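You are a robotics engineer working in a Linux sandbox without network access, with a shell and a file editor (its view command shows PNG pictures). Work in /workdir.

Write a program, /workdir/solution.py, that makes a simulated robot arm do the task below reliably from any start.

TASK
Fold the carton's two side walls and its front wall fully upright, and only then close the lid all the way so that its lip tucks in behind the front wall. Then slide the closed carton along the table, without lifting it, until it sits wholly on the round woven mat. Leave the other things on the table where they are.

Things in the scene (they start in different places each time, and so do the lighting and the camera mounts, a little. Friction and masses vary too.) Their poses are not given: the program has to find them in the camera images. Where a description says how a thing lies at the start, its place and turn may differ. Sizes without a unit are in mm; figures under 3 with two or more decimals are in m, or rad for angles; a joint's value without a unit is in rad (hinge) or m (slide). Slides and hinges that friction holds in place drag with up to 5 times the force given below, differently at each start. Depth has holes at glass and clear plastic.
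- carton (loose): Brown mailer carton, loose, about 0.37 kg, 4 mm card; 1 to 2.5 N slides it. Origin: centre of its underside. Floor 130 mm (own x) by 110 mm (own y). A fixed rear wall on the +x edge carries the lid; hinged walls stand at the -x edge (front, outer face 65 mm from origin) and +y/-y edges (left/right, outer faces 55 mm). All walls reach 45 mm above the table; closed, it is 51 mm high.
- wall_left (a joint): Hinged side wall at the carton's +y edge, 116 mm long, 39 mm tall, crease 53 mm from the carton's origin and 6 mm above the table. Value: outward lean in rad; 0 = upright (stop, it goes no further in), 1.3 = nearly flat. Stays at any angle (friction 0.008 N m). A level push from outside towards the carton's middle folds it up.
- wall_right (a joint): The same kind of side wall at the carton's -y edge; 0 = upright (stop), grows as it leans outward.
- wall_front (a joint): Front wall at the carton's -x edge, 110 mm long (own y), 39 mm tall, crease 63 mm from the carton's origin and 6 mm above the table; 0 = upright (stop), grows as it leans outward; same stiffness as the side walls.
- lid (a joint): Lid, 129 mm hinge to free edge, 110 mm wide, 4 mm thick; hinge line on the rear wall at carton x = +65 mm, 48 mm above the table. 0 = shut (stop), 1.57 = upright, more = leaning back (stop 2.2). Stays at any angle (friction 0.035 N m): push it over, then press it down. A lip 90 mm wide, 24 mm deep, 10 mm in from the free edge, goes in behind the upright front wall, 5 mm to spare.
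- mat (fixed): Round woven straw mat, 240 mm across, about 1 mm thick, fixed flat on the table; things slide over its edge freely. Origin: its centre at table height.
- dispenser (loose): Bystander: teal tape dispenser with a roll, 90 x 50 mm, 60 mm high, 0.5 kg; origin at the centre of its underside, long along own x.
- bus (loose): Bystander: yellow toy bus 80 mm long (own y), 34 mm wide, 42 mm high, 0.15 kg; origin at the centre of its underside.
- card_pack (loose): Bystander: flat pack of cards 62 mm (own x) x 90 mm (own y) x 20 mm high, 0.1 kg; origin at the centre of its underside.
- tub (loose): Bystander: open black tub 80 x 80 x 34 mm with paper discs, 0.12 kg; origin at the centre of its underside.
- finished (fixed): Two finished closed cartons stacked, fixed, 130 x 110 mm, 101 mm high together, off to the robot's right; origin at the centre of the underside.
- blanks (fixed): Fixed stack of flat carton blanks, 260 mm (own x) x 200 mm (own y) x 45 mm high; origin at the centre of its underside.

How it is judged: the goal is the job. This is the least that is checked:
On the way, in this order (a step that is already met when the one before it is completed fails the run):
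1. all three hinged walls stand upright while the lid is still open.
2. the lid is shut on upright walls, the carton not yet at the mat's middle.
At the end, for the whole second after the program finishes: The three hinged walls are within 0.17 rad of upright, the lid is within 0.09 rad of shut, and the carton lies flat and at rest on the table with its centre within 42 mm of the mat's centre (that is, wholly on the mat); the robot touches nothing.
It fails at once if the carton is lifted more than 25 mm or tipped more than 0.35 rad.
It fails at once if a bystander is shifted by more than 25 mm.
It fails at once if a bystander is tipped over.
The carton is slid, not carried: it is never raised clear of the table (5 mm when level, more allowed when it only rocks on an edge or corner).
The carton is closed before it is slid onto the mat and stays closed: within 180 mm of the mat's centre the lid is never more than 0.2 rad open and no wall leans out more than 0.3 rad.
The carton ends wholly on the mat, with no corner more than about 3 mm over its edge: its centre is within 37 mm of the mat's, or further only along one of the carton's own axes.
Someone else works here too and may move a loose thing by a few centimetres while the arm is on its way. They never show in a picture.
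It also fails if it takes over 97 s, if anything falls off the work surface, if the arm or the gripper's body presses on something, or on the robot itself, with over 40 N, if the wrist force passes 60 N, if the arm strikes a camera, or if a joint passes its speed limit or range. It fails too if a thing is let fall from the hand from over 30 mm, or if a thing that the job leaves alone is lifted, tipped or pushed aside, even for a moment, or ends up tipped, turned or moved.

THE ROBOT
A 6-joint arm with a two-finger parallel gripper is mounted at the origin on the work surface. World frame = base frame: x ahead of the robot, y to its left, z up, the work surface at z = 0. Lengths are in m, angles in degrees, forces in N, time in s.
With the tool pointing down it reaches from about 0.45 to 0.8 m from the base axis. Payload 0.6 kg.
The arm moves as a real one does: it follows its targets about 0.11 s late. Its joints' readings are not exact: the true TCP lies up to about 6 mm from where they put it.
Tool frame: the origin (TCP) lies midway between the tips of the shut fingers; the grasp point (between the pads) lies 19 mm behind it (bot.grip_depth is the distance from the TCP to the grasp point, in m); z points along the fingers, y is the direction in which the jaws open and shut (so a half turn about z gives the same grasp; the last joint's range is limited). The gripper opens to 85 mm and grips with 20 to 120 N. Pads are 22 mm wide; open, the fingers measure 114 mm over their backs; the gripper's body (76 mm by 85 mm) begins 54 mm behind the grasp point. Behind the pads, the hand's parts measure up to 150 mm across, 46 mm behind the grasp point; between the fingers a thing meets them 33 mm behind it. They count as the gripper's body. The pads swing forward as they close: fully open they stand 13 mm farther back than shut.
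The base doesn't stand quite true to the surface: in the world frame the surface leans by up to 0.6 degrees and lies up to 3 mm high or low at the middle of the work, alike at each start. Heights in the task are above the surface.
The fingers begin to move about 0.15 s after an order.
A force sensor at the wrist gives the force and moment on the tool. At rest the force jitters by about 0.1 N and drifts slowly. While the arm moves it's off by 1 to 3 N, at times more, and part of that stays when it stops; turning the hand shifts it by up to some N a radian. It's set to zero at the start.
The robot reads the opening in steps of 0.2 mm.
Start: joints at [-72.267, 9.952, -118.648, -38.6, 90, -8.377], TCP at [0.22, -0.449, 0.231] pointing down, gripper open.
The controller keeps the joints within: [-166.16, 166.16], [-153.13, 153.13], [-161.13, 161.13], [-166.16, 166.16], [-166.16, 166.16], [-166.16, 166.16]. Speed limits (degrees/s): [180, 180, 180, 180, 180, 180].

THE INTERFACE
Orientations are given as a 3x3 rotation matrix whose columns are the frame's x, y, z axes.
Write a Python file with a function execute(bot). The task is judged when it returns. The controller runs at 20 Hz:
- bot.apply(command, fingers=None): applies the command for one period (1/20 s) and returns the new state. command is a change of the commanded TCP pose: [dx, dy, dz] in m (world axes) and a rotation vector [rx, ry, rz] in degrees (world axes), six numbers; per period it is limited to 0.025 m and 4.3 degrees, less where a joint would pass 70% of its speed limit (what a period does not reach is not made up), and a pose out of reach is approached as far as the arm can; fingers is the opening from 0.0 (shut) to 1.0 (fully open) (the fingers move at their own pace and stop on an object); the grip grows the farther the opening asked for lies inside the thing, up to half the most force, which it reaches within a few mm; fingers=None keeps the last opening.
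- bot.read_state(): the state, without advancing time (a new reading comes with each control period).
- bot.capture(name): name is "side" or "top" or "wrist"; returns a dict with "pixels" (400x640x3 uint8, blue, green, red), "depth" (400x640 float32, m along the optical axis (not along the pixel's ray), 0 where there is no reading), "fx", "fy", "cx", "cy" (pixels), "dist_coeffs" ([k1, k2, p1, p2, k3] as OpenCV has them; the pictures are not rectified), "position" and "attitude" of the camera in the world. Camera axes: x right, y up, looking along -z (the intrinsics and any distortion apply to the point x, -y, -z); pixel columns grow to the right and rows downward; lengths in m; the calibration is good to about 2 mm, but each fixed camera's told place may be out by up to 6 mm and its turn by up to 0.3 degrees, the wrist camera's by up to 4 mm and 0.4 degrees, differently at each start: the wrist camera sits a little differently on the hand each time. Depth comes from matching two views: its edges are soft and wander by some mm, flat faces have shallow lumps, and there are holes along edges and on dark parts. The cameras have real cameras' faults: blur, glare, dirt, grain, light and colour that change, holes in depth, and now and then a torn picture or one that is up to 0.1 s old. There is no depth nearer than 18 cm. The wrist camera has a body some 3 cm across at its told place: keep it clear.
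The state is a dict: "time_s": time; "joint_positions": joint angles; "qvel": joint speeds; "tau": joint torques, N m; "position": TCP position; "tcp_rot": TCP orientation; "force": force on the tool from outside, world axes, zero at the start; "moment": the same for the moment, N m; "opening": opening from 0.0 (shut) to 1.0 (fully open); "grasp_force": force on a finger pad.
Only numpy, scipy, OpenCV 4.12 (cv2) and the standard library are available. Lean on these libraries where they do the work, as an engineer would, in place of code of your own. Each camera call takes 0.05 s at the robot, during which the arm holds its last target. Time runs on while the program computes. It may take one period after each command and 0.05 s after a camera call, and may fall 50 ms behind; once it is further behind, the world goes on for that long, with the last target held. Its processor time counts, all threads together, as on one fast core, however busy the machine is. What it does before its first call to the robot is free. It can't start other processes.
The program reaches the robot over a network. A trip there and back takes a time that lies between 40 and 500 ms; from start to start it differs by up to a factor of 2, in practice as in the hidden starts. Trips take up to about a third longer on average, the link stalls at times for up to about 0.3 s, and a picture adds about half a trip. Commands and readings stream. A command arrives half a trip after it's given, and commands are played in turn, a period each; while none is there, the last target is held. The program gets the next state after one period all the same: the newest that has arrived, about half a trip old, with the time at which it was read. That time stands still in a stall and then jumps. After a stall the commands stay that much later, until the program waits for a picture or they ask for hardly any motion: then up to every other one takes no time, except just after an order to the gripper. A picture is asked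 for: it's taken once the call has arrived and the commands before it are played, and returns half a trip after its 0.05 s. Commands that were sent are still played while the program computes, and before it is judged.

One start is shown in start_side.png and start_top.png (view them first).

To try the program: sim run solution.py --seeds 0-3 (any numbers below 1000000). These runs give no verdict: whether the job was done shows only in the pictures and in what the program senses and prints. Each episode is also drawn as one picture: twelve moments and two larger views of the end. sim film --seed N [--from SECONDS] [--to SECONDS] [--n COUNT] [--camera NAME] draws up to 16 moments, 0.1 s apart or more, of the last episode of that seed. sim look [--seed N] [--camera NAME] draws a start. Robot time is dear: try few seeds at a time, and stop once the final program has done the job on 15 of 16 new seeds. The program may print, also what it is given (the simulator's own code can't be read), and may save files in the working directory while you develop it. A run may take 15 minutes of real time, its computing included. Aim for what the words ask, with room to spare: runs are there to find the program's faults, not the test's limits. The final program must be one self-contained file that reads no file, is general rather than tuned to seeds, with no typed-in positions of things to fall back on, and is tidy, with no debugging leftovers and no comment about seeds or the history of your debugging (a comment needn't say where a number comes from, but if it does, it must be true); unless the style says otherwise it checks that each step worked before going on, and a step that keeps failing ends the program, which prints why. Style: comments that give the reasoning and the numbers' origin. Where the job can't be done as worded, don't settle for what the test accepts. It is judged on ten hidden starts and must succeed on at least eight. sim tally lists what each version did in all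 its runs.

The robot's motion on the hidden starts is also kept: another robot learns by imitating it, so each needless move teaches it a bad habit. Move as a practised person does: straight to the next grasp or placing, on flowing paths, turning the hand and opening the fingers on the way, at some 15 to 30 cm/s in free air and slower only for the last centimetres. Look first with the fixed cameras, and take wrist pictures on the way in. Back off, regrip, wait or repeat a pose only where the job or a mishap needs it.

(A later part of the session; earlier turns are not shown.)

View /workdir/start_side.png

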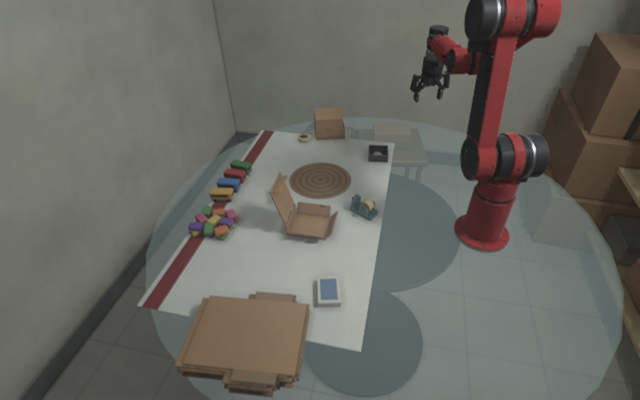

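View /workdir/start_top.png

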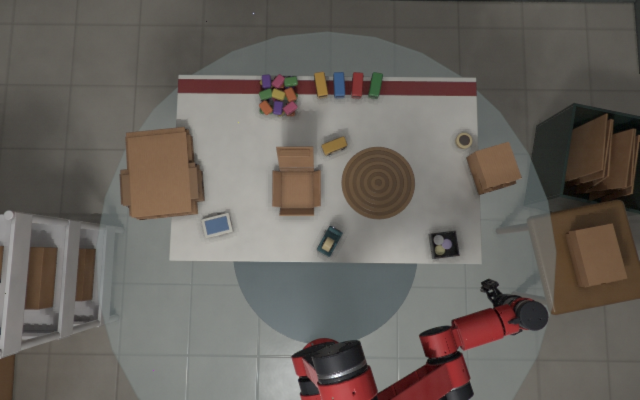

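```bash
cd /workdir; cat > solution.py <<'E'
"""Fold a mailer carton's walls, shut its lid and slide it onto the round mat.

The hand points down throughout, its jaws along the carton's own x and its camera towards the
carton's -y, where it stays clear of the open lid. The shut fingers fold the walls and the lid;
the open fingers push the carton at two points, so that it follows the hand's line and turn.
Before each stage a jointed model of the carton is fitted to a wrist picture, which checks the
last stage and aims the next. Lengths are in m and angles in rad.
"""
import cv2
import numpy as np
from scipy import ndimage
from scipy.optimize import least_squares
from scipy.spatial import cKDTree

cv2.setNumThreads(1)
X, Y, Z = np.eye(3)

# The carton and the mat, from the task's description.
HALF_X, HALF_Y, CLOSED_HEIGHT = 0.065, 0.055, 0.051
HALF_CARD = 0.002
CREASE_Z, WALL_HEIGHT = 0.006, 0.039
HINGE, LID_LENGTH = np.array([0.065, 0.0, 0.048]), 0.129
MAT_RADIUS = 0.120
# A carton's state is the vector [x, y, z, yaw, left wall, right wall, front wall, lid].
YAW, LEFT, RIGHT, FRONT, LID = 3, 4, 5, 6, 7
# Each wall's outward direction, its crease's distance from the origin and its half length.
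WALLS = {LEFT: (Y, 0.053, 0.058), RIGHT: (-Y, 0.053, 0.058), FRONT: (-X, 0.063, 0.055)}

# The hand. The pads are 22 mm wide; in wrist pictures the shut pair is 16 mm thick, and the
# thicker part of the fingers begins about 17 mm above the tips.
PAD_HALF_WIDTH, PAD_HALF_THICKNESS = 0.011, 0.008
ENGAGE = 0.011        # how far the tips reach below an edge that they push: only the pads touch
GAP = 0.010           # room beside an edge on the way down: twice the wrist camera's error
CLEAR_Z = 0.072       # tips pass over the walls (45 mm) and the tallest bystander (60 mm)
PUSH_OPENING = 0.9    # pads 76 mm apart, well within a 110 mm face
PUSH_Z = 0.020        # so far open the tips stand 10 mm higher: 30 mm, on the wall's upper half

PERIOD = 0.05
FREE, NEAR, TOUCH, SLIDE, CREEP = 0.28, 0.14, 0.06, 0.15, 0.008   # speeds, m/s
ACCELERATION = 0.6    # m/s^2; far below friction * g, so the carton does not run ahead of the hand
TURN_RADIUS = 0.22    # m of path per rad of turn: 73 deg/s at most, under the limit of 86
BUMP_FORCE = 15.0     # N; the job needs under 3 N and the sensor is off by up to 3 N in motion
PRESS_FORCE = 3.0     # N; the stiffest lid drags with 0.175 N m / 0.1 m, under 2 N

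UPRIGHT, SHUT, CENTRED = 0.10, 0.06, 0.025   # accepted; the task allows 0.17, 0.09 and 0.037
TRIES = 3


class Failure(Exception):
    """A step kept failing; the message says which."""


def turn(angle):
    c, s = np.cos(angle), np.sin(angle)
    return np.array([[c, -s, 0], [s, c, 0], [0, 0, 1]])


def wrap(angle):
    return (angle + np.pi) % (2 * np.pi) - np.pi


def to_world(carton, local):
    return np.asarray(local) @ turn(carton[YAW]).T + carton[:3]


def to_local(carton, points):
    return (points - carton[:3]) @ turn(carton[YAW])


# ---------------------------------------------------------------- the carton's model

def lid_axes(angle):
    """Directions from the hinge to the free edge, and out of the lid's outer face."""
    return -X * np.cos(angle) + Z * np.sin(angle), X * np.sin(angle) + Z * np.cos(angle)


def panels(carton):
    """Floor, rear wall, hinged walls, lid and lip as boxes: centres, axes (rows), half sizes."""
    boxes = [(Z * HALF_CARD, (X, Y, Z), (HALF_X, HALF_Y)),
             (np.array([0.063, 0, 0.0245]), (Y, Z, X), (HALF_Y, 0.0205))]
    for wall, (out, crease, half_length) in WALLS.items():
        c, s = np.cos(carton[wall]), np.sin(carton[wall])
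        up = out * s + Z * c
        boxes.append((out * crease + Z * CREASE_Z + up * WALL_HEIGHT / 2,
                      (out[[1, 0, 2]], up, out * c - Z * s), (half_length, WALL_HEIGHT / 2)))
    along, outer = lid_axes(carton[LID])
    boxes.append((HINGE + along * LID_LENGTH / 2, (Y, along, outer), (HALF_Y, LID_LENGTH / 2)))
    boxes.append((HINGE + along * 0.119 - outer * 0.014, (Y, outer, along), (0.045, 0.012)))
    centres, axes, halves = zip(*boxes)
    return (to_world(carton, centres), np.array(axes) @ turn(carton[YAW]).T,
            np.array([(*half, HALF_CARD) for half in halves]))


def surface_distance(boxes, points):
    """Signed distance from each point to the nearest panel."""
    centres, axes, halves = boxes
    beyond = np.abs(axes @ points.T - axes @ centres[:, :, None]) - halves[:, :, None]
    outside = np.sqrt((np.maximum(beyond, 0) ** 2).sum(1))
    return (outside + np.minimum(beyond.max(1), 0)).min(0)


def outline_distance(boxes, eye, rays):
    """By how much each ray misses the carton (negative: cuts into it), by separating axes."""
    centres, axes, halves = boxes
    o, d, h = axes @ (eye - centres)[:, :, None], axes @ rays.T, halves[:, :, None]
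    o2, d2, h2 = (a[:, [1, 2, 0]] for a in (o, d, h))
    miss = np.abs(d * o2 - d2 * o) - h * np.abs(d2) - h2 * np.abs(d)
    return (miss / np.sqrt(d * d + d2 * d2 + 1e-12)).max(1).min(0)


# ---------------------------------------------------------------- seeing

def thin(array, count):
    return array[np.linspace(0, len(array) - 1, min(count, len(array))).astype(int)]


def grow(mask, size):
    return cv2.dilate(mask.astype(np.uint8), np.ones((size, size), np.uint8)) > 0


class View:
    """One picture as world points, with the table's plane and the rims of brown things."""

    def __init__(self, bot, camera):
        self.shot = shot = bot.capture(camera)
        self.eye = np.asarray(shot["position"])
        step = 3 if camera == "wrist" else 2
        rows, cols = np.mgrid[0:shot["depth"].shape[0]:step, 0:shot["depth"].shape[1]:step]
        depth = shot["depth"][rows, cols]
        self.points = self.eye + self.rays(cols, rows).reshape(*depth.shape, 3) * depth[..., None]
        # Work space: within the arm's reach ahead of the base, widened by a carton's size.
        x, y, z = np.moveaxis(self.points, -1, 0)
        self.seen = depth > 0
        self.valid = self.seen & (x > 0.30) & (x < 0.90) & (np.abs(y) < 0.55) & (z > -0.04)

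        # Card and straw are much redder than blue; the table is white under any light.
        image = cv2.GaussianBlur(shot["pixels"], (3, 3), 0)
        blue, red = image[..., 0].astype(np.float32), image[..., 2].astype(np.float32)
        warmth = np.log((red + 12) / (blue + 12))
        low = self.valid & (np.abs(z) < 0.02)
        if low.sum() < 200:
            raise Failure(f"the {camera} camera does not see the table")
        bare = low & (blue[rows, cols] >= np.percentile(blue[rows, cols][low], 85))
        warmth -= np.median(warmth[rows, cols][bare])
        threshold = 0.30 if camera == "wrist" else 0.20    # the fixed cameras' colours are paler
        self.brown_image = warmth > threshold
        self.brown = self.brown_image[rows, cols]
        white = (warmth < 0.7 * threshold) & (blue > 0.25 * np.median(blue[rows, cols][bare]))
        edges = cv2.Canny(image[..., 0], 20, 50, L2gradient=True) > 0
        edge_rows, edge_cols = np.nonzero(edges & grow(self.brown_image, 5) & grow(white, 5))
        self.rim = self.rays(edge_cols, edge_rows)

        flat = thin(self.points[low], 1500)
        terms = np.c_[flat[:, :2], np.ones(len(flat))]
        self.plane = least_squares(lambda k: terms @ k - flat[:, 2], np.zeros(3),
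                                   jac=lambda k: terms, loss="soft_l1", f_scale=0.002).x
        self.height = z - self.table_z(self.points)

    def rays(self, cols, rows):
        """World directions of pixels, of unit length along the optical axis."""
        shot = self.shot
        if not np.size(cols):
            return np.zeros((0, 3))
        matrix = np.array([[shot["fx"], 0, shot["cx"]], [0, shot["fy"], shot["cy"]], [0, 0, 1]])
        pixels = np.stack([cols, rows], -1).reshape(-1, 1, 2).astype(np.float32)
        u, v = cv2.undistortPoints(pixels, matrix, np.asarray(shot["dist_coeffs"]))[:, 0].T
        return np.c_[u, -v, -np.ones(len(u))] @ np.asarray(shot["attitude"]).T

    def table_z(self, points):
        return points[..., :2] @ self.plane[:2] + self.plane[2]

    def on_plane(self, rays, z):
        return (self.eye + rays * ((z - self.eye[2]) / rays[:, 2:]))[:, :2]

    def obstacles(self, carton):
        """Points (x, y, height) of everything that stands on the table except the carton."""
        # Depth edges are soft, so the pixels around the arm and the open lid are left out too.
        tall = grow(self.seen & (self.height > 0.125), 7)
        raised = self.valid & ~tall & (self.height > 0.014)
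        raised = ndimage.binary_opening(raised, np.ones((3, 3)))
        points = self.points[raised]
        apart = surface_distance(panels(carton), points) > 0.025
        apart |= ~self.brown[raised] & (surface_distance(panels(carton), points) > 0.015)
        return np.c_[points[:, :2], self.height[raised]][apart]


def fit_carton(view, guess, noise):
    """Fit the model to a view whose depth is good to `noise`; None if it does not fit.

    Depth alone pulls the guess in from some centimetres away. The outline against the table,
    which is about three times sharper, then settles the pose and the joints.
    """
    lower = np.r_[[-np.inf] * 4, [-0.15] * 3, -0.15]
    upper = np.r_[[np.inf] * 4, [1.4] * 3, 2.3]
    scale = np.array([0.01, 0.01, 0.01, 0.1, 0.3, 0.3, 0.3, 0.1])
    guess = np.clip(guess, lower + 0.01, upper - 0.01)
    guess[2] = view.table_z(guess[:3])
    card = view.valid & view.brown
    points, raised = view.points[card], view.height[card] > 0.015

    def solve(start, points, rays, spread, stiffness):
        def residuals(carton):
            boxes = panels(carton)
            data = np.r_[surface_distance(boxes, points),
                         3 * outline_distance(boxes, view.eye, rays)] / spread
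            # A Cauchy loss on the data only, so that other things nearby cannot pull the fit.
            return np.r_[np.sign(data) * np.sqrt(np.log1p(data ** 2)),
                         (carton - guess) / scale * stiffness]
        return least_squares(residuals, start, bounds=(lower, upper), x_scale=scale,
                             ftol=2e-3, max_nfev=15).x

    near = thin(points[raised], 3000)
    near = thin(near[surface_distance(panels(guess), near) < 0.05], 300)
    if len(near) < 50:
        return None
    carton = solve(guess, near, view.rim[:0], 0.008, [0.1, 0.1, 30, 0.1, 3, 3, 3, 0.5])
    points = thin(points[raised], 1500)
    for gate, spread in ((0.012, 3 * noise), (0.005, noise)):
        boxes = panels(carton)
        near = thin(points[surface_distance(boxes, points) < gate + 2 * noise], 300)
        rim = thin(view.rim, 3000)
        rim = thin(rim[np.abs(outline_distance(boxes, view.eye, rim)) < gate], 300)
        carton = solve(carton, near, rim, spread, [0.1, 0.1, 15, 0.1, 0.5, 0.5, 0.5, 0.2])
    error = np.abs(surface_distance(panels(carton), points))
    error = error[error < 0.025]
    if len(error) < 50 or np.mean(error < 3 * noise) < 0.7:
        return None
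    return carton


def find_carton(views):
    """The open lid is the only thing in the work space over 125 mm; its plane gives the pose."""
    points = np.vstack([view.points[view.valid & view.brown] for view in views])
    points = points[(points[:, 2] > 0.07) & (points[:, 2] < 0.20)]
    summit = points[points[:, 2] > 0.125]
    if len(summit) < 15:
        return None
    lid = points[np.linalg.norm((points - np.median(summit, 0))[:, :2], axis=1) < 0.085]
    normal = np.linalg.eigh(np.cov(lid.T))[1][:, 0]
    normal *= np.sign(normal[0])
    yaw, lean, middle = np.arctan2(normal[1], normal[0]), -np.arcsin(normal[2]), lid.mean(0)
    offset = [HINGE[0] + (middle[2] - HINGE[2]) * np.tan(lean), 0, middle[2]]
    guess = np.r_[middle - turn(yaw) @ offset, yaw, 0.6, 0.6, 0.6, np.pi / 2 + lean]
    return fit_carton(views[0], guess, 0.005)


def fit_mat(view, guess, z):
    """Fit a circle of the mat's radius to the brown rims near it; None if too little is seen."""
    rim, centre = view.on_plane(view.rim, z), guess
    for gate in (0.025, 0.006):
        near = rim[np.abs(np.linalg.norm(rim - centre, axis=1) - MAT_RADIUS) < gate]
        if len(near) < 60:
            return None
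        centre = least_squares(lambda c: np.linalg.norm(near - c, axis=1) - MAT_RADIUS, centre,
                               loss="cauchy", f_scale=gate / 4).x
    bearings = np.arctan2(*(near - centre).T)
    sectors = np.histogram(bearings, 24, (-np.pi, np.pi))[0]
    return centre if (sectors > 5).sum() >= 6 else None


def find_mat(view):
    """The mat is where a disc of its size holds the most flat, brown table."""
    rows, cols = np.nonzero(view.brown_image[::2, ::2] & ~(view.seen & (np.abs(view.height) > 0.025)))
    flat = view.on_plane(view.rays(2 * cols, 2 * rows), 0.0)
    flat = flat[(flat[:, 0] > 0.30) & (flat[:, 0] < 0.90) & (np.abs(flat[:, 1]) < 0.55)]
    if len(flat) < 200:
        return None
    centres = thin(flat, 400)
    cover = cKDTree(flat).query_ball_point(centres, MAT_RADIUS, return_length=True)
    return fit_mat(view, centres[cover.argmax()], 0.0)


# ---------------------------------------------------------------- moving

class Arm:
    """Streams smooth paths. A pose is [x, y, z, heading of the tool's x]; the tool points down."""

    def __init__(self, bot):
        self.bot = bot
        self.state = bot.read_state()
        rotation = self.state["tcp_rot"]
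        self.pose = np.r_[self.state["position"], np.arctan2(rotation[1, 0], rotation[0, 0])]

    def step(self, pose, fingers=None):
        change = pose - self.pose
        self.state = self.bot.apply(np.r_[change[:3], 0, 0, np.degrees(change[3])], fingers)
        self.pose = pose

    def settle(self):
        """Let the arm, which follows 0.11 s late, arrive."""
        for _ in range(3):
            self.step(self.pose)

    def follow(self, waypoints, fingers=None):
        """Pass through waypoints (pose, speed on the way to it, radius that rounds its corner).

        On a bump the hand goes back the way it came and False is returned.
        """
        poses = sample_path(self.pose, waypoints)
        unloaded = self.state["force"].copy()
        for i, pose in enumerate(poses):
            self.step(pose, fingers)
            if np.linalg.norm(self.state["force"] - unloaded) > BUMP_FORCE:
                print(f"bumped into something near {np.round(self.state['position'], 3)}")
                for earlier in poses[max(i - 20, 0):i][::-1]:
                    self.step(earlier)
                return False
        return True

    def press(self, depth):
        """Creep down until something stops the fingers, `depth` at most. True if it does."""
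        unloaded = self.state["force"][2]
        for _ in range(round(depth / (CREEP * PERIOD))):
            self.step(self.pose - [0, 0, CREEP * PERIOD, 0])
            if self.state["force"][2] - unloaded > PRESS_FORCE:
                return True
        return False


def sample_path(start, waypoints):
    """One pose per period along a path with rounded corners, within the speed and acceleration."""
    metric = np.array([1, 1, 1, TURN_RADIUS])
    corners = np.array([start] + [pose for pose, _, _ in waypoints]) * metric
    legs = np.diff(corners, axis=0)
    lengths = np.maximum(np.linalg.norm(legs, axis=1), 1e-9)
    # A corner may use up to half of each leg beside it; the path's two ends stay sharp.
    radii = np.array([0] + [radius for _, _, radius in waypoints[:-1]] + [0])
    leave = corners[:-1] + legs * np.minimum(radii[:-1] / lengths, 0.5)[:, None]
    arrive = corners[1:] - legs * np.minimum(radii[1:] / lengths, 0.5)[:, None]
    t = np.linspace(0, 1, 16)[:, None]
    points, limits = [], []
    for i, (_, speed, _) in enumerate(waypoints):
        points.append(leave[i] + t * (arrive[i] - leave[i]))
        limits.append(np.full(len(t), speed))
        if i + 1 < len(waypoints):
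            points.append((1 - t) ** 2 * arrive[i] + 2 * t * (1 - t) * corners[i + 1]
                          + t ** 2 * leave[i + 1])
            limits.append(speed + t[:, 0] * (waypoints[i + 1][1] - speed))
    points, limits = np.vstack(points), np.concatenate(limits)
    arc = np.r_[0, np.cumsum(np.linalg.norm(np.diff(points, axis=0), axis=1))]
    even, ds = np.linspace(0, arc[-1] + 1e-6, int(arc[-1] / 0.001) + 4, retstep=True)
    points = np.stack([np.interp(even, arc, column) for column in points.T], 1)

    curvature = np.linalg.norm(np.diff(points, 2, axis=0), axis=1) / ds ** 2
    squared = np.interp(even, arc, limits) ** 2
    squared[1:-1] = np.minimum(squared[1:-1], ACCELERATION / (curvature + 1e-9))
    squared[[0, -1]] = 0
    ramp = 2 * ACCELERATION * even
    squared = np.minimum(np.minimum.accumulate(squared - ramp) + ramp,
                         np.minimum.accumulate((squared + ramp)[::-1])[::-1] - ramp)
    speeds = np.sqrt(np.maximum(squared, 0))
    times = np.r_[0, np.cumsum(2 * ds / (speeds[1:] + speeds[:-1]))]
    ticks = np.arange(0, times[-1] + 2 * PERIOD, PERIOD)
    poses = np.stack([np.interp(ticks, times, column) for column in points.T], 1)
    return ndimage.convolve1d(poses, [0.25, 0.5, 0.25], axis=0, mode="nearest") / metric


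def hand_at(carton, local):
    """The working pose of the hand at a place given in the carton's frame."""
    return np.r_[to_world(carton, local), carton[YAW] - np.pi / 2]


# ---------------------------------------------------------------- planning

def wall_edge(wall, angle):
    """A wall's outer top edge: its distance from the carton's origin, and its height."""
    c, s = np.cos(angle), np.sin(angle)
    return WALLS[wall][1] + WALL_HEIGHT * s + HALF_CARD * c, CREASE_Z + WALL_HEIGHT * c - HALF_CARD * s


def finger_room(carton, tips, obstacles):
    """Level distance from the shut hand, its tips at `tips` (carton frame), to the obstacles."""
    offset = to_local(carton, obstacles) - tips
    above = obstacles[:, 2] - tips[2] + 0.008    # with room for errors in height
    # The hand flares along the jaws, to 150 mm across at 65 mm above the tips.
    half = np.c_[np.interp(above, [0.017, 0.065], [0.015, 0.075]),
                 np.interp(above, [0.017, 0.073], [0.014, 0.038])]
    room = np.linalg.norm(np.maximum(np.abs(offset[:, :2]) - half, 0), axis=1)
    return room[above > 0].min(initial=1.0)


def fold_path(carton, walls, obstacles):
    """Waypoints that fold the given walls one after the other, and where that leaves the carton.

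    The fingers follow the arc of each wall's top edge, where the lever is longest and nothing
    has to slip. They go on a little past upright: the wall is then on its stop despite the
    camera's error, and the carton yields by sliding. That also fixes where the opposite wall is.
    """
    carton, path, located = carton.copy(), [], False
    for wall in walls:
        out = WALLS[wall][0]
        half = PAD_HALF_THICKNESS if wall == FRONT else PAD_HALF_WIDTH
        overshoot = 0.004 if located and wall != FRONT else 0.006
        located |= wall != FRONT
        lean = max(carton[wall], 0.05)
        reach, height = wall_edge(wall, lean)
        low = max(height - ENGAGE, 0.008)
        entry = out * (reach + half + GAP)
        # Side walls are pushed ahead of their middle, which keeps the hand 15 mm from the lid.
        places = ([Y * d for d in (0, 0.015, -0.015, 0.03, -0.03)] if wall == FRONT
                  else [X * d for d in (-0.015, -0.025, -0.035)])
        place = max(places, key=lambda p: min(finger_room(carton, p + entry + Z * low, obstacles), 0.012))

        path.append((hand_at(carton, place + entry + Z * CLEAR_Z), FREE, 0.025))
        path.append((hand_at(carton, place + entry + Z * low), NEAR, 0.008))
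        for angle in np.linspace(lean, 0, 4)[:-1]:
            reach, height = wall_edge(wall, angle)
            tips = place + out * (reach + half) + Z * max(height - ENGAGE, low)
            path.append((hand_at(carton, tips), TOUCH, 0.01))
        carton[:3] = to_world(carton, -out * overshoot)
        carton[wall] = 0.0
        reach, height = wall_edge(wall, 0.0)
        face = place + out * (reach + half)
        path.append((hand_at(carton, face + Z * (height - ENGAGE)), TOUCH, 0.0))
        path.append((hand_at(carton, face + out * 0.010 + Z * CLEAR_Z), NEAR, 0.022))
    return path, carton


def lid_top(carton):
    return HINGE[2] + LID_LENGTH * np.sin(min(carton[LID], np.pi / 2 + 0.1))


def lid_path(carton):
    """Waypoints that take the shut fingers behind the lid and bring it down nearly to its stop.

    The contact spirals in from the free edge to 100 mm from the hinge: the pads' friction then
    presses the carton onto the table, against sliding and tipping.
    """
    def tips(angle):
        along, outer = lid_axes(angle)
        if angle > np.pi / 2:    # leaning back, the lid meets the fingers with its free edge
            engage = np.interp(angle, [np.pi / 2, np.pi / 2 + 0.15], [ENGAGE + 0.004, ENGAGE])
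            contact = along * LID_LENGTH - Z * engage
        else:
            contact = along * np.interp(angle, [0, np.pi / 2], [0.100, LID_LENGTH - ENGAGE - 0.004])
        return HINGE + contact + outer * HALF_CARD + X * PAD_HALF_THICKNESS

    start, last = max(carton[LID], 0.15), 0.05
    if start > 1.0:
        entry = tips(start) + X * (GAP + 0.004)
        path = [(hand_at(carton, [entry[0], 0, lid_top(carton) + 0.025]), FREE, 0.018),
                (hand_at(carton, entry), NEAR, 0.008)]
    else:
        path = [(hand_at(carton, tips(start + 0.25)), FREE, 0.02)]
    for angle in np.linspace(start, last, int(start / 0.12) + 2):
        speed = TOUCH if angle > start - 0.1 or angle < 0.1 else NEAR
        path.append((hand_at(carton, tips(angle)), speed, 0.01))
    return path


def plan_slide(carton, mat, obstacles):
    """The face to push (its outward direction) and the carton's poses [x, y, yaw] on the way.

    Among gently bowed and turning paths this takes the plainest that keeps the carton both clear
    of other things and seated on the two fingers.
    """
    travel = mat - carton[:2]
    distance = np.linalg.norm(travel)
    out = min((X, -X, Y, -Y), key=lambda face: (turn(carton[YAW]) @ face)[:2] @ travel)
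    inward = -turn(carton[YAW]) @ out
    t = np.linspace(0, 1, 21)
    bows = np.linspace(-0.8, 0.8, 9)
    early, late, swing = (grid.reshape(-1, 1) for grid in
                          np.meshgrid(bows, bows, np.linspace(-0.6, 0.6, 13)))
    aside = t * (1 - t) * (early * (1 - t) + late * t)
    centres = complex(*carton[:2]) + complex(*travel) * (t + 1j * aside)
    turned = swing * (1 - (1 - t) ** 2)

    # The table's drag acts up to 80 mm ahead of the fingers, and resists turning with a radius
    # of about 60 mm. Its line must pass between the pads' outer edges, 46 mm to either side.
    moves = np.diff(centres)
    slip = np.angle(moves / (complex(*inward[:2]) * np.exp(1j * turned[:, :-1])))
    lever = np.abs(0.080 * np.tan(np.clip(slip, -1.2, 1.2)) + 0.060 ** 2 * np.diff(turned) / np.abs(moves))
    unseated = np.maximum(lever - 0.024, 0).max(1) + 0.1 * np.maximum(np.abs(slip) - 0.35, 0).max(1)

    cell, corner, shape = 0.004, np.array([0.2, -0.7]), (200, 350)
    free = np.ones(shape, bool)
    free[tuple(((obstacles[:, :2] - corner) / cell).astype(int).T)] = False
    room_map = ndimage.distance_transform_edt(free) * cell
    side = np.linspace(-1, 1, 6)
    outline = np.r_[HALF_X * side + 1j * HALF_Y, HALF_X * side - 1j * HALF_Y,
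                    HALF_X + 1j * HALF_Y * side, -HALF_X + 1j * HALF_Y * side]
    outline = outline + 0.025 * complex(*out[:2]) * ((outline * complex(out[0], -out[1])).real > 0.054)
    swept = centres[..., None] + outline * np.exp(1j * (carton[YAW] + turned))[..., None]
    room = room_map[np.clip(((swept.real - corner[0]) / cell).astype(int), 0, shape[0] - 1),
                    np.clip(((swept.imag - corner[1]) / cell).astype(int), 0, shape[1] - 1)].min(2)
    crowded = np.maximum(0.035 - room, 0)

    cost = (np.abs(aside).max(1) * distance + 0.02 * np.abs(swing[:, 0]) + 0.02 * np.abs(early - late)[:, 0]
            + 6 * unseated + 3 * crowded[:, 2:].max(1) + 3 * crowded.mean(1))
    best = cost.argmin()
    return out, np.c_[centres[best].real, centres[best].imag, carton[YAW] + turned[best]]


def slide_path(carton, out, poses, heading):
    """Waypoints that put the open fingers behind a face and push the carton through `poses`."""
    # Either side of the fingers can push: take the one that turns the hand least, but keep the
    # camera from pointing at the base, where the last joint's range ends.
    normal = carton[YAW] + np.arctan2(out[1], out[0])
    bearing = np.arctan2(carton[1], carton[0])
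    options = [bearing + wrap(normal + flip - bearing) for flip in (0, np.pi)]
    heading = min(options, key=lambda h: abs(h - heading) + 10 * (abs(h - bearing) > 2.7))
    face = out * (np.abs(out) @ [HALF_X, HALF_Y, 0] + PAD_HALF_WIDTH)

    def hand(pose, gap, z):
        place = to_world(np.r_[pose[:2], carton[2], pose[2]], face + out * gap + Z * z)
        return np.r_[place, heading + pose[2] - carton[YAW]]

    path = [(hand(poses[0], GAP + 0.004, CLEAR_Z + 0.01), FREE, 0.03),
            (hand(poses[0], GAP + 0.002, PUSH_Z), NEAR, 0.008),
            (hand(poses[0], 0, PUSH_Z), TOUCH, 0.005)]
    path += [(hand(pose, 0, PUSH_Z), SLIDE, 0.02) for pose in poses[1:-1]]
    path += [(hand(poses[-1], 0, PUSH_Z), SLIDE, 0.0),
             # Back off before rising, or the pads would drag the lid's edge up.
             (hand(poses[-1], 0.012, PUSH_Z + 0.004), NEAR, 0.008),
             (hand(poses[-1], 0.012, CLEAR_Z + 0.01), FREE, 0.025)]
    moved = carton.copy()
    moved[[0, 1, YAW]] = poses[-1]
    return path, moved


# ---------------------------------------------------------------- the job

class Job:
    def __init__(self, bot):
        self.bot, self.arm = bot, Arm(bot)
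        self.carton = self.mat = self.view = self.obstacles = None

    def survey(self):
        """Find the carton, the mat and the other things with the fixed cameras."""
        for _ in range(TRIES):
            views = [View(self.bot, "top"), View(self.bot, "side")]
            self.carton, self.mat = find_carton(views), find_mat(views[0])
            if self.carton is not None and self.mat is not None:
                self.obstacles = views[0].obstacles(self.carton)
                self.carton[2] = 0.0
                return
        raise Failure(f"the fixed cameras do not find the {'mat' if self.mat is None else 'carton'}")

    def move_and_look(self, path, viewpoint, fingers=None):
        """Follow a path on to a viewpoint (carton frame), and refit the carton from there."""
        if not self.arm.follow(path + [(hand_at(self.carton, viewpoint), FREE, 0.0)], fingers):
            self.escape(viewpoint)
        self.arm.settle()
        for _ in range(TRIES):
            self.view = View(self.bot, "wrist")
            carton = fit_carton(self.view, self.carton, 0.002)
            if carton is not None:
                self.carton = carton
                self.obstacles = np.vstack([self.obstacles, thin(self.view.obstacles(carton), 1000)])
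                return
        raise Failure("the wrist camera does not find the carton")

    def escape(self, viewpoint):
        """After a bump, rise straight up before going to the viewpoint."""
        goal = hand_at(self.carton, viewpoint)
        above = np.r_[self.arm.pose[:2], max(goal[2], self.arm.pose[2] + 0.01), self.arm.pose[3]]
        if not self.arm.follow([(above, NEAR, 0.02), (goal, NEAR, 0.0)]):
            raise Failure("the hand is blocked")

    def approach(self):
        """Come in from the front, clear of the lid even if the carton has been moved meanwhile.

        The picture is taken as late and low as the depth's 18 cm minimum allows.
        """
        via = hand_at(self.carton, [-0.085, -0.03, 0.20])
        self.move_and_look([(via, FREE, 0.10)], [-0.05, 0.025, 0.125], fingers=0.0)

    def fold_walls(self):
        # The wall that faces the mat goes first, so the open carton yields away from the mat.
        mat_is_left = to_local(self.carton, np.r_[self.mat, 0])[1] > 0
        walls = [LEFT, FRONT, RIGHT] if mat_is_left else [RIGHT, FRONT, LEFT]
        for _ in range(TRIES):
            path, self.carton = fold_path(self.carton, walls, self.obstacles)
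            self.move_and_look(path, [-0.015, 0.015, lid_top(self.carton) + 0.025])
            walls = [wall for wall in walls if self.carton[wall] > UPRIGHT]
            if not walls:
                return
        raise Failure(f"the walls do not stay upright: {np.round(self.carton[LEFT:LID], 2)} rad")

    def close_lid(self):
        for _ in range(TRIES):
            if self.arm.follow(lid_path(self.carton), fingers=0.0):
                self.arm.press(0.012)
                self.carton[LID] = 0.0
            lift = [(self.arm.pose + [0, 0, 0.03, 0], FREE, 0.02)]
            self.move_and_look(lift, [0, 0.015, 0.13], fingers=PUSH_OPENING)
            if self.carton[LID] < SHUT:
                return
        raise Failure(f"the lid stays {self.carton[LID]:.2f} rad open")

    def slide_to_mat(self):
        # Something may have been moved into the way since the first look.
        self.obstacles = np.vstack([self.obstacles, View(self.bot, "top").obstacles(self.carton)])
        for _ in range(TRIES):
            out, poses = plan_slide(self.carton, self.mat, self.obstacles)
            path, self.carton = slide_path(self.carton, out, poses, self.arm.pose[3])
            self.move_and_look(path, [0, 0.02, 0.16])
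            # Seen in one picture, the carton and the mat share the camera's error.
            mat = fit_mat(self.view, self.mat, self.carton[2])
            self.mat = self.mat if mat is None else mat
            miss = np.linalg.norm(self.carton[:2] - self.mat)
            if miss < CENTRED:
                return miss
        raise Failure(f"the carton stays {miss * 1000:.0f} mm from the mat's centre")


def execute(bot):
    job = Job(bot)
    try:
        job.survey()
        job.approach()
        job.fold_walls()
        job.close_lid()
        miss = job.slide_to_mat()
        print(f"done: the closed carton is {miss * 1000:.0f} mm from the mat's centre")
    except Failure as failure:
        print(f"stopped: {failure}")
E
cat > dv.py <<'E'
import numpy as np,cv2,pickle,glob,time
import solution as S
np.set_printoptions(precision=3,suppress=True,linewidth=170)
class B:
    def __init__(s,c):s.c=c
    def capture(s,n):return s.c
def V(c,n):return S.View(B(c),n)
def proj(c,P):
    L=(P-c['position'])@c['attitude']*[1,-1,-1]
    K=np.array([[c['fx'],0,c['cx']],[0,c['fy'],c['cy']],[0,0,1]])
    return cv2.projectPoints(L,np.zeros(3),np.zeros(3),K,c['dist_coeffs'])[0][:,0]
def draw(v,q,k=1,mat=None,obs=None):
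    c=v.shot;im=cv2.resize(c['pixels'],None,fx=k,fy=k)
    px=lambda P:(proj(c,P)+.5)*k-.5
    def dots(P,col):
        if len(P):
            for u,w in np.round(px(P)).astype(int):
                if 0<=u<im.shape[1] and 0<=w<im.shape[0]:im[w,u]=col
    if obs is not None:dots(obs,(255,0,255))
    if q is not None:
      for o,A,h in zip(*S.panels(q)):
        for s in(-1,1):
            P=np.array([o+(h*[i,j,s])@A for i,j in((1,1),(1,-1),(-1,-1),(-1,1))])
            cv2.polylines(im,[(px(P)*16).astype(np.int32)],True,(0,255,0),1,cv2.LINE_AA,4)
    dots(v.eye+v.rim*.2,(255,0,0))
    if mat is not None:
        a=np.linspace(0,6.283,200);dots(np.c_[mat[0]+.12*np.cos(a),mat[1]+.12*np.sin(a),0*a],(0,0,255))
    return im
E
cat > t2.py <<'E'
from dv import *
ims=[]
for f in sorted(glob.glob('data/c*.pkl')):
    d=pickle.load(open(f,'rb'));t=time.process_time();vs=[V(d[n],n) for n in('top','side')];t1=time.process_time();q=S.find_carton(vs);t2=time.process_time();m=S.find_mat(vs[0]);print(q,m,t1-t,t2-t1,time.process_time()-t2)
    ims.append(draw(vs[0],q,2.2,m,vs[0].obstacles(q))[150:620,400:1060])
cv2.imwrite('a.png',np.vstack([np.hstack(ims[:3]),np.hstack(ims[3:])]))
rows=[]
for f in sorted(glob.glob('data/e*.pkl')):
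    d=pickle.load(open(f,'rb'));q0=S.find_carton([V(d[n],n) for n in('top','side')]);print(q0);r=[]
    for n in('w1','w2','w3'):
        t=time.process_time();v=V(d[n],'wrist');q=S.fit_carton(v,q0,.002);print(n,q,time.process_time()-t);r.append(draw(v,q,1,None,v.obstacles(q)))
    rows.append(np.hstack(r))
cv2.imwrite('b.png',np.vstack(rows))
E
OMP_NUM_THREADS=1 python3 t2.py
```

View /workdir/a.png

View /workdir/b.png

```text
[ 0.578 -0.243  0.003  0.197  0.3    0.453  0.54   1.787] [0.526 0.141] 0.026934621000000047 0.027453320999999975 0.004203815
[ 0.566  0.239 -0.002 -0.238  0.499  0.68   0.333  1.778] [ 0.565 -0.149] 0.025425129000000046 0.024754129000000014 0.003908464
[ 0.524 -0.263  0.004  0.275  0.255  0.68   0.459  1.734] [0.546 0.208] 0.026670791000000027 0.026183519999999905 0.00450367500000004
[ 0.581  0.107 -0.007 -0.403  0.719  0.6    0.6    1.958] [ 0.573 -0.135] 0.021940634999999986 0.024126508000000046 0.004286154999999958
[ 0.566  0.097 -0.002 -0.33   0.573  0.63   0.45   1.769] [ 0.551 -0.174] 0.02347584800000002 0.026176079999999935 0.004656515000000083
[ 0.477 -0.256  0.    -0.223  0.644  0.658  0.331  1.778] [0.568 0.186] 0.026345680000000038 0.02565278999999998 0.004758524999999958
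[ 0.524 -0.263  0.004  0.275  0.255  0.68   0.459  1.734]
w1 [ 0.531 -0.269 -0.001  0.274  0.306  0.597  0.534  1.745] 0.04141946699999999
w2 [ 0.531 -0.269 -0.002  0.273  0.314  0.605  0.524  1.742] 0.04507146299999998
w3 [ 0.53  -0.269 -0.001  0.274  0.302  0.68   0.528  1.778] 0.04348356000000009
[ 0.578 -0.243  0.003  0.197  0.3    0.453  0.54   1.787]
w1 [ 0.565 -0.212 -0.001  0.189  0.334  0.461  0.52   1.792] 0.03511209099999979
w2 [ 0.565 -0.213 -0.001  0.188  0.356  0.457  0.534  1.783] 0.040450636999999956
w3 [ 0.566 -0.213 -0.     0.188  0.336  0.486  0.552  1.775] 0.040804067000000055
[ 0.581  0.107 -0.007 -0.403  0.719  0.6    0.6    1.958]
w1 [ 0.574  0.111 -0.002 -0.403  0.58   0.642  0.316  1.946] 0.040157205999999945
w2 [ 0.573  0.111 -0.003 -0.405  0.616  0.511  0.304  1.916] 0.05408558299999999
w3 [ 0.571  0.111 -0.001 -0.407  0.648  0.6    0.238  1.914] 0.0596833779999999
[ 0.566  0.239 -0.002 -0.238  0.499  0.68   0.333  1.778]
w1 [ 0.555  0.243 -0.007 -0.235  0.482  0.562  0.384  1.791] 0.04933937700000013
w2 [ 0.571  0.234 -0.008 -0.236  0.552  0.5    0.378  1.789] 0.04104500699999991
w3 [ 0.569  0.233 -0.005 -0.24   0.553  0.68   0.325  1.752] 0.03683201299999994
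```

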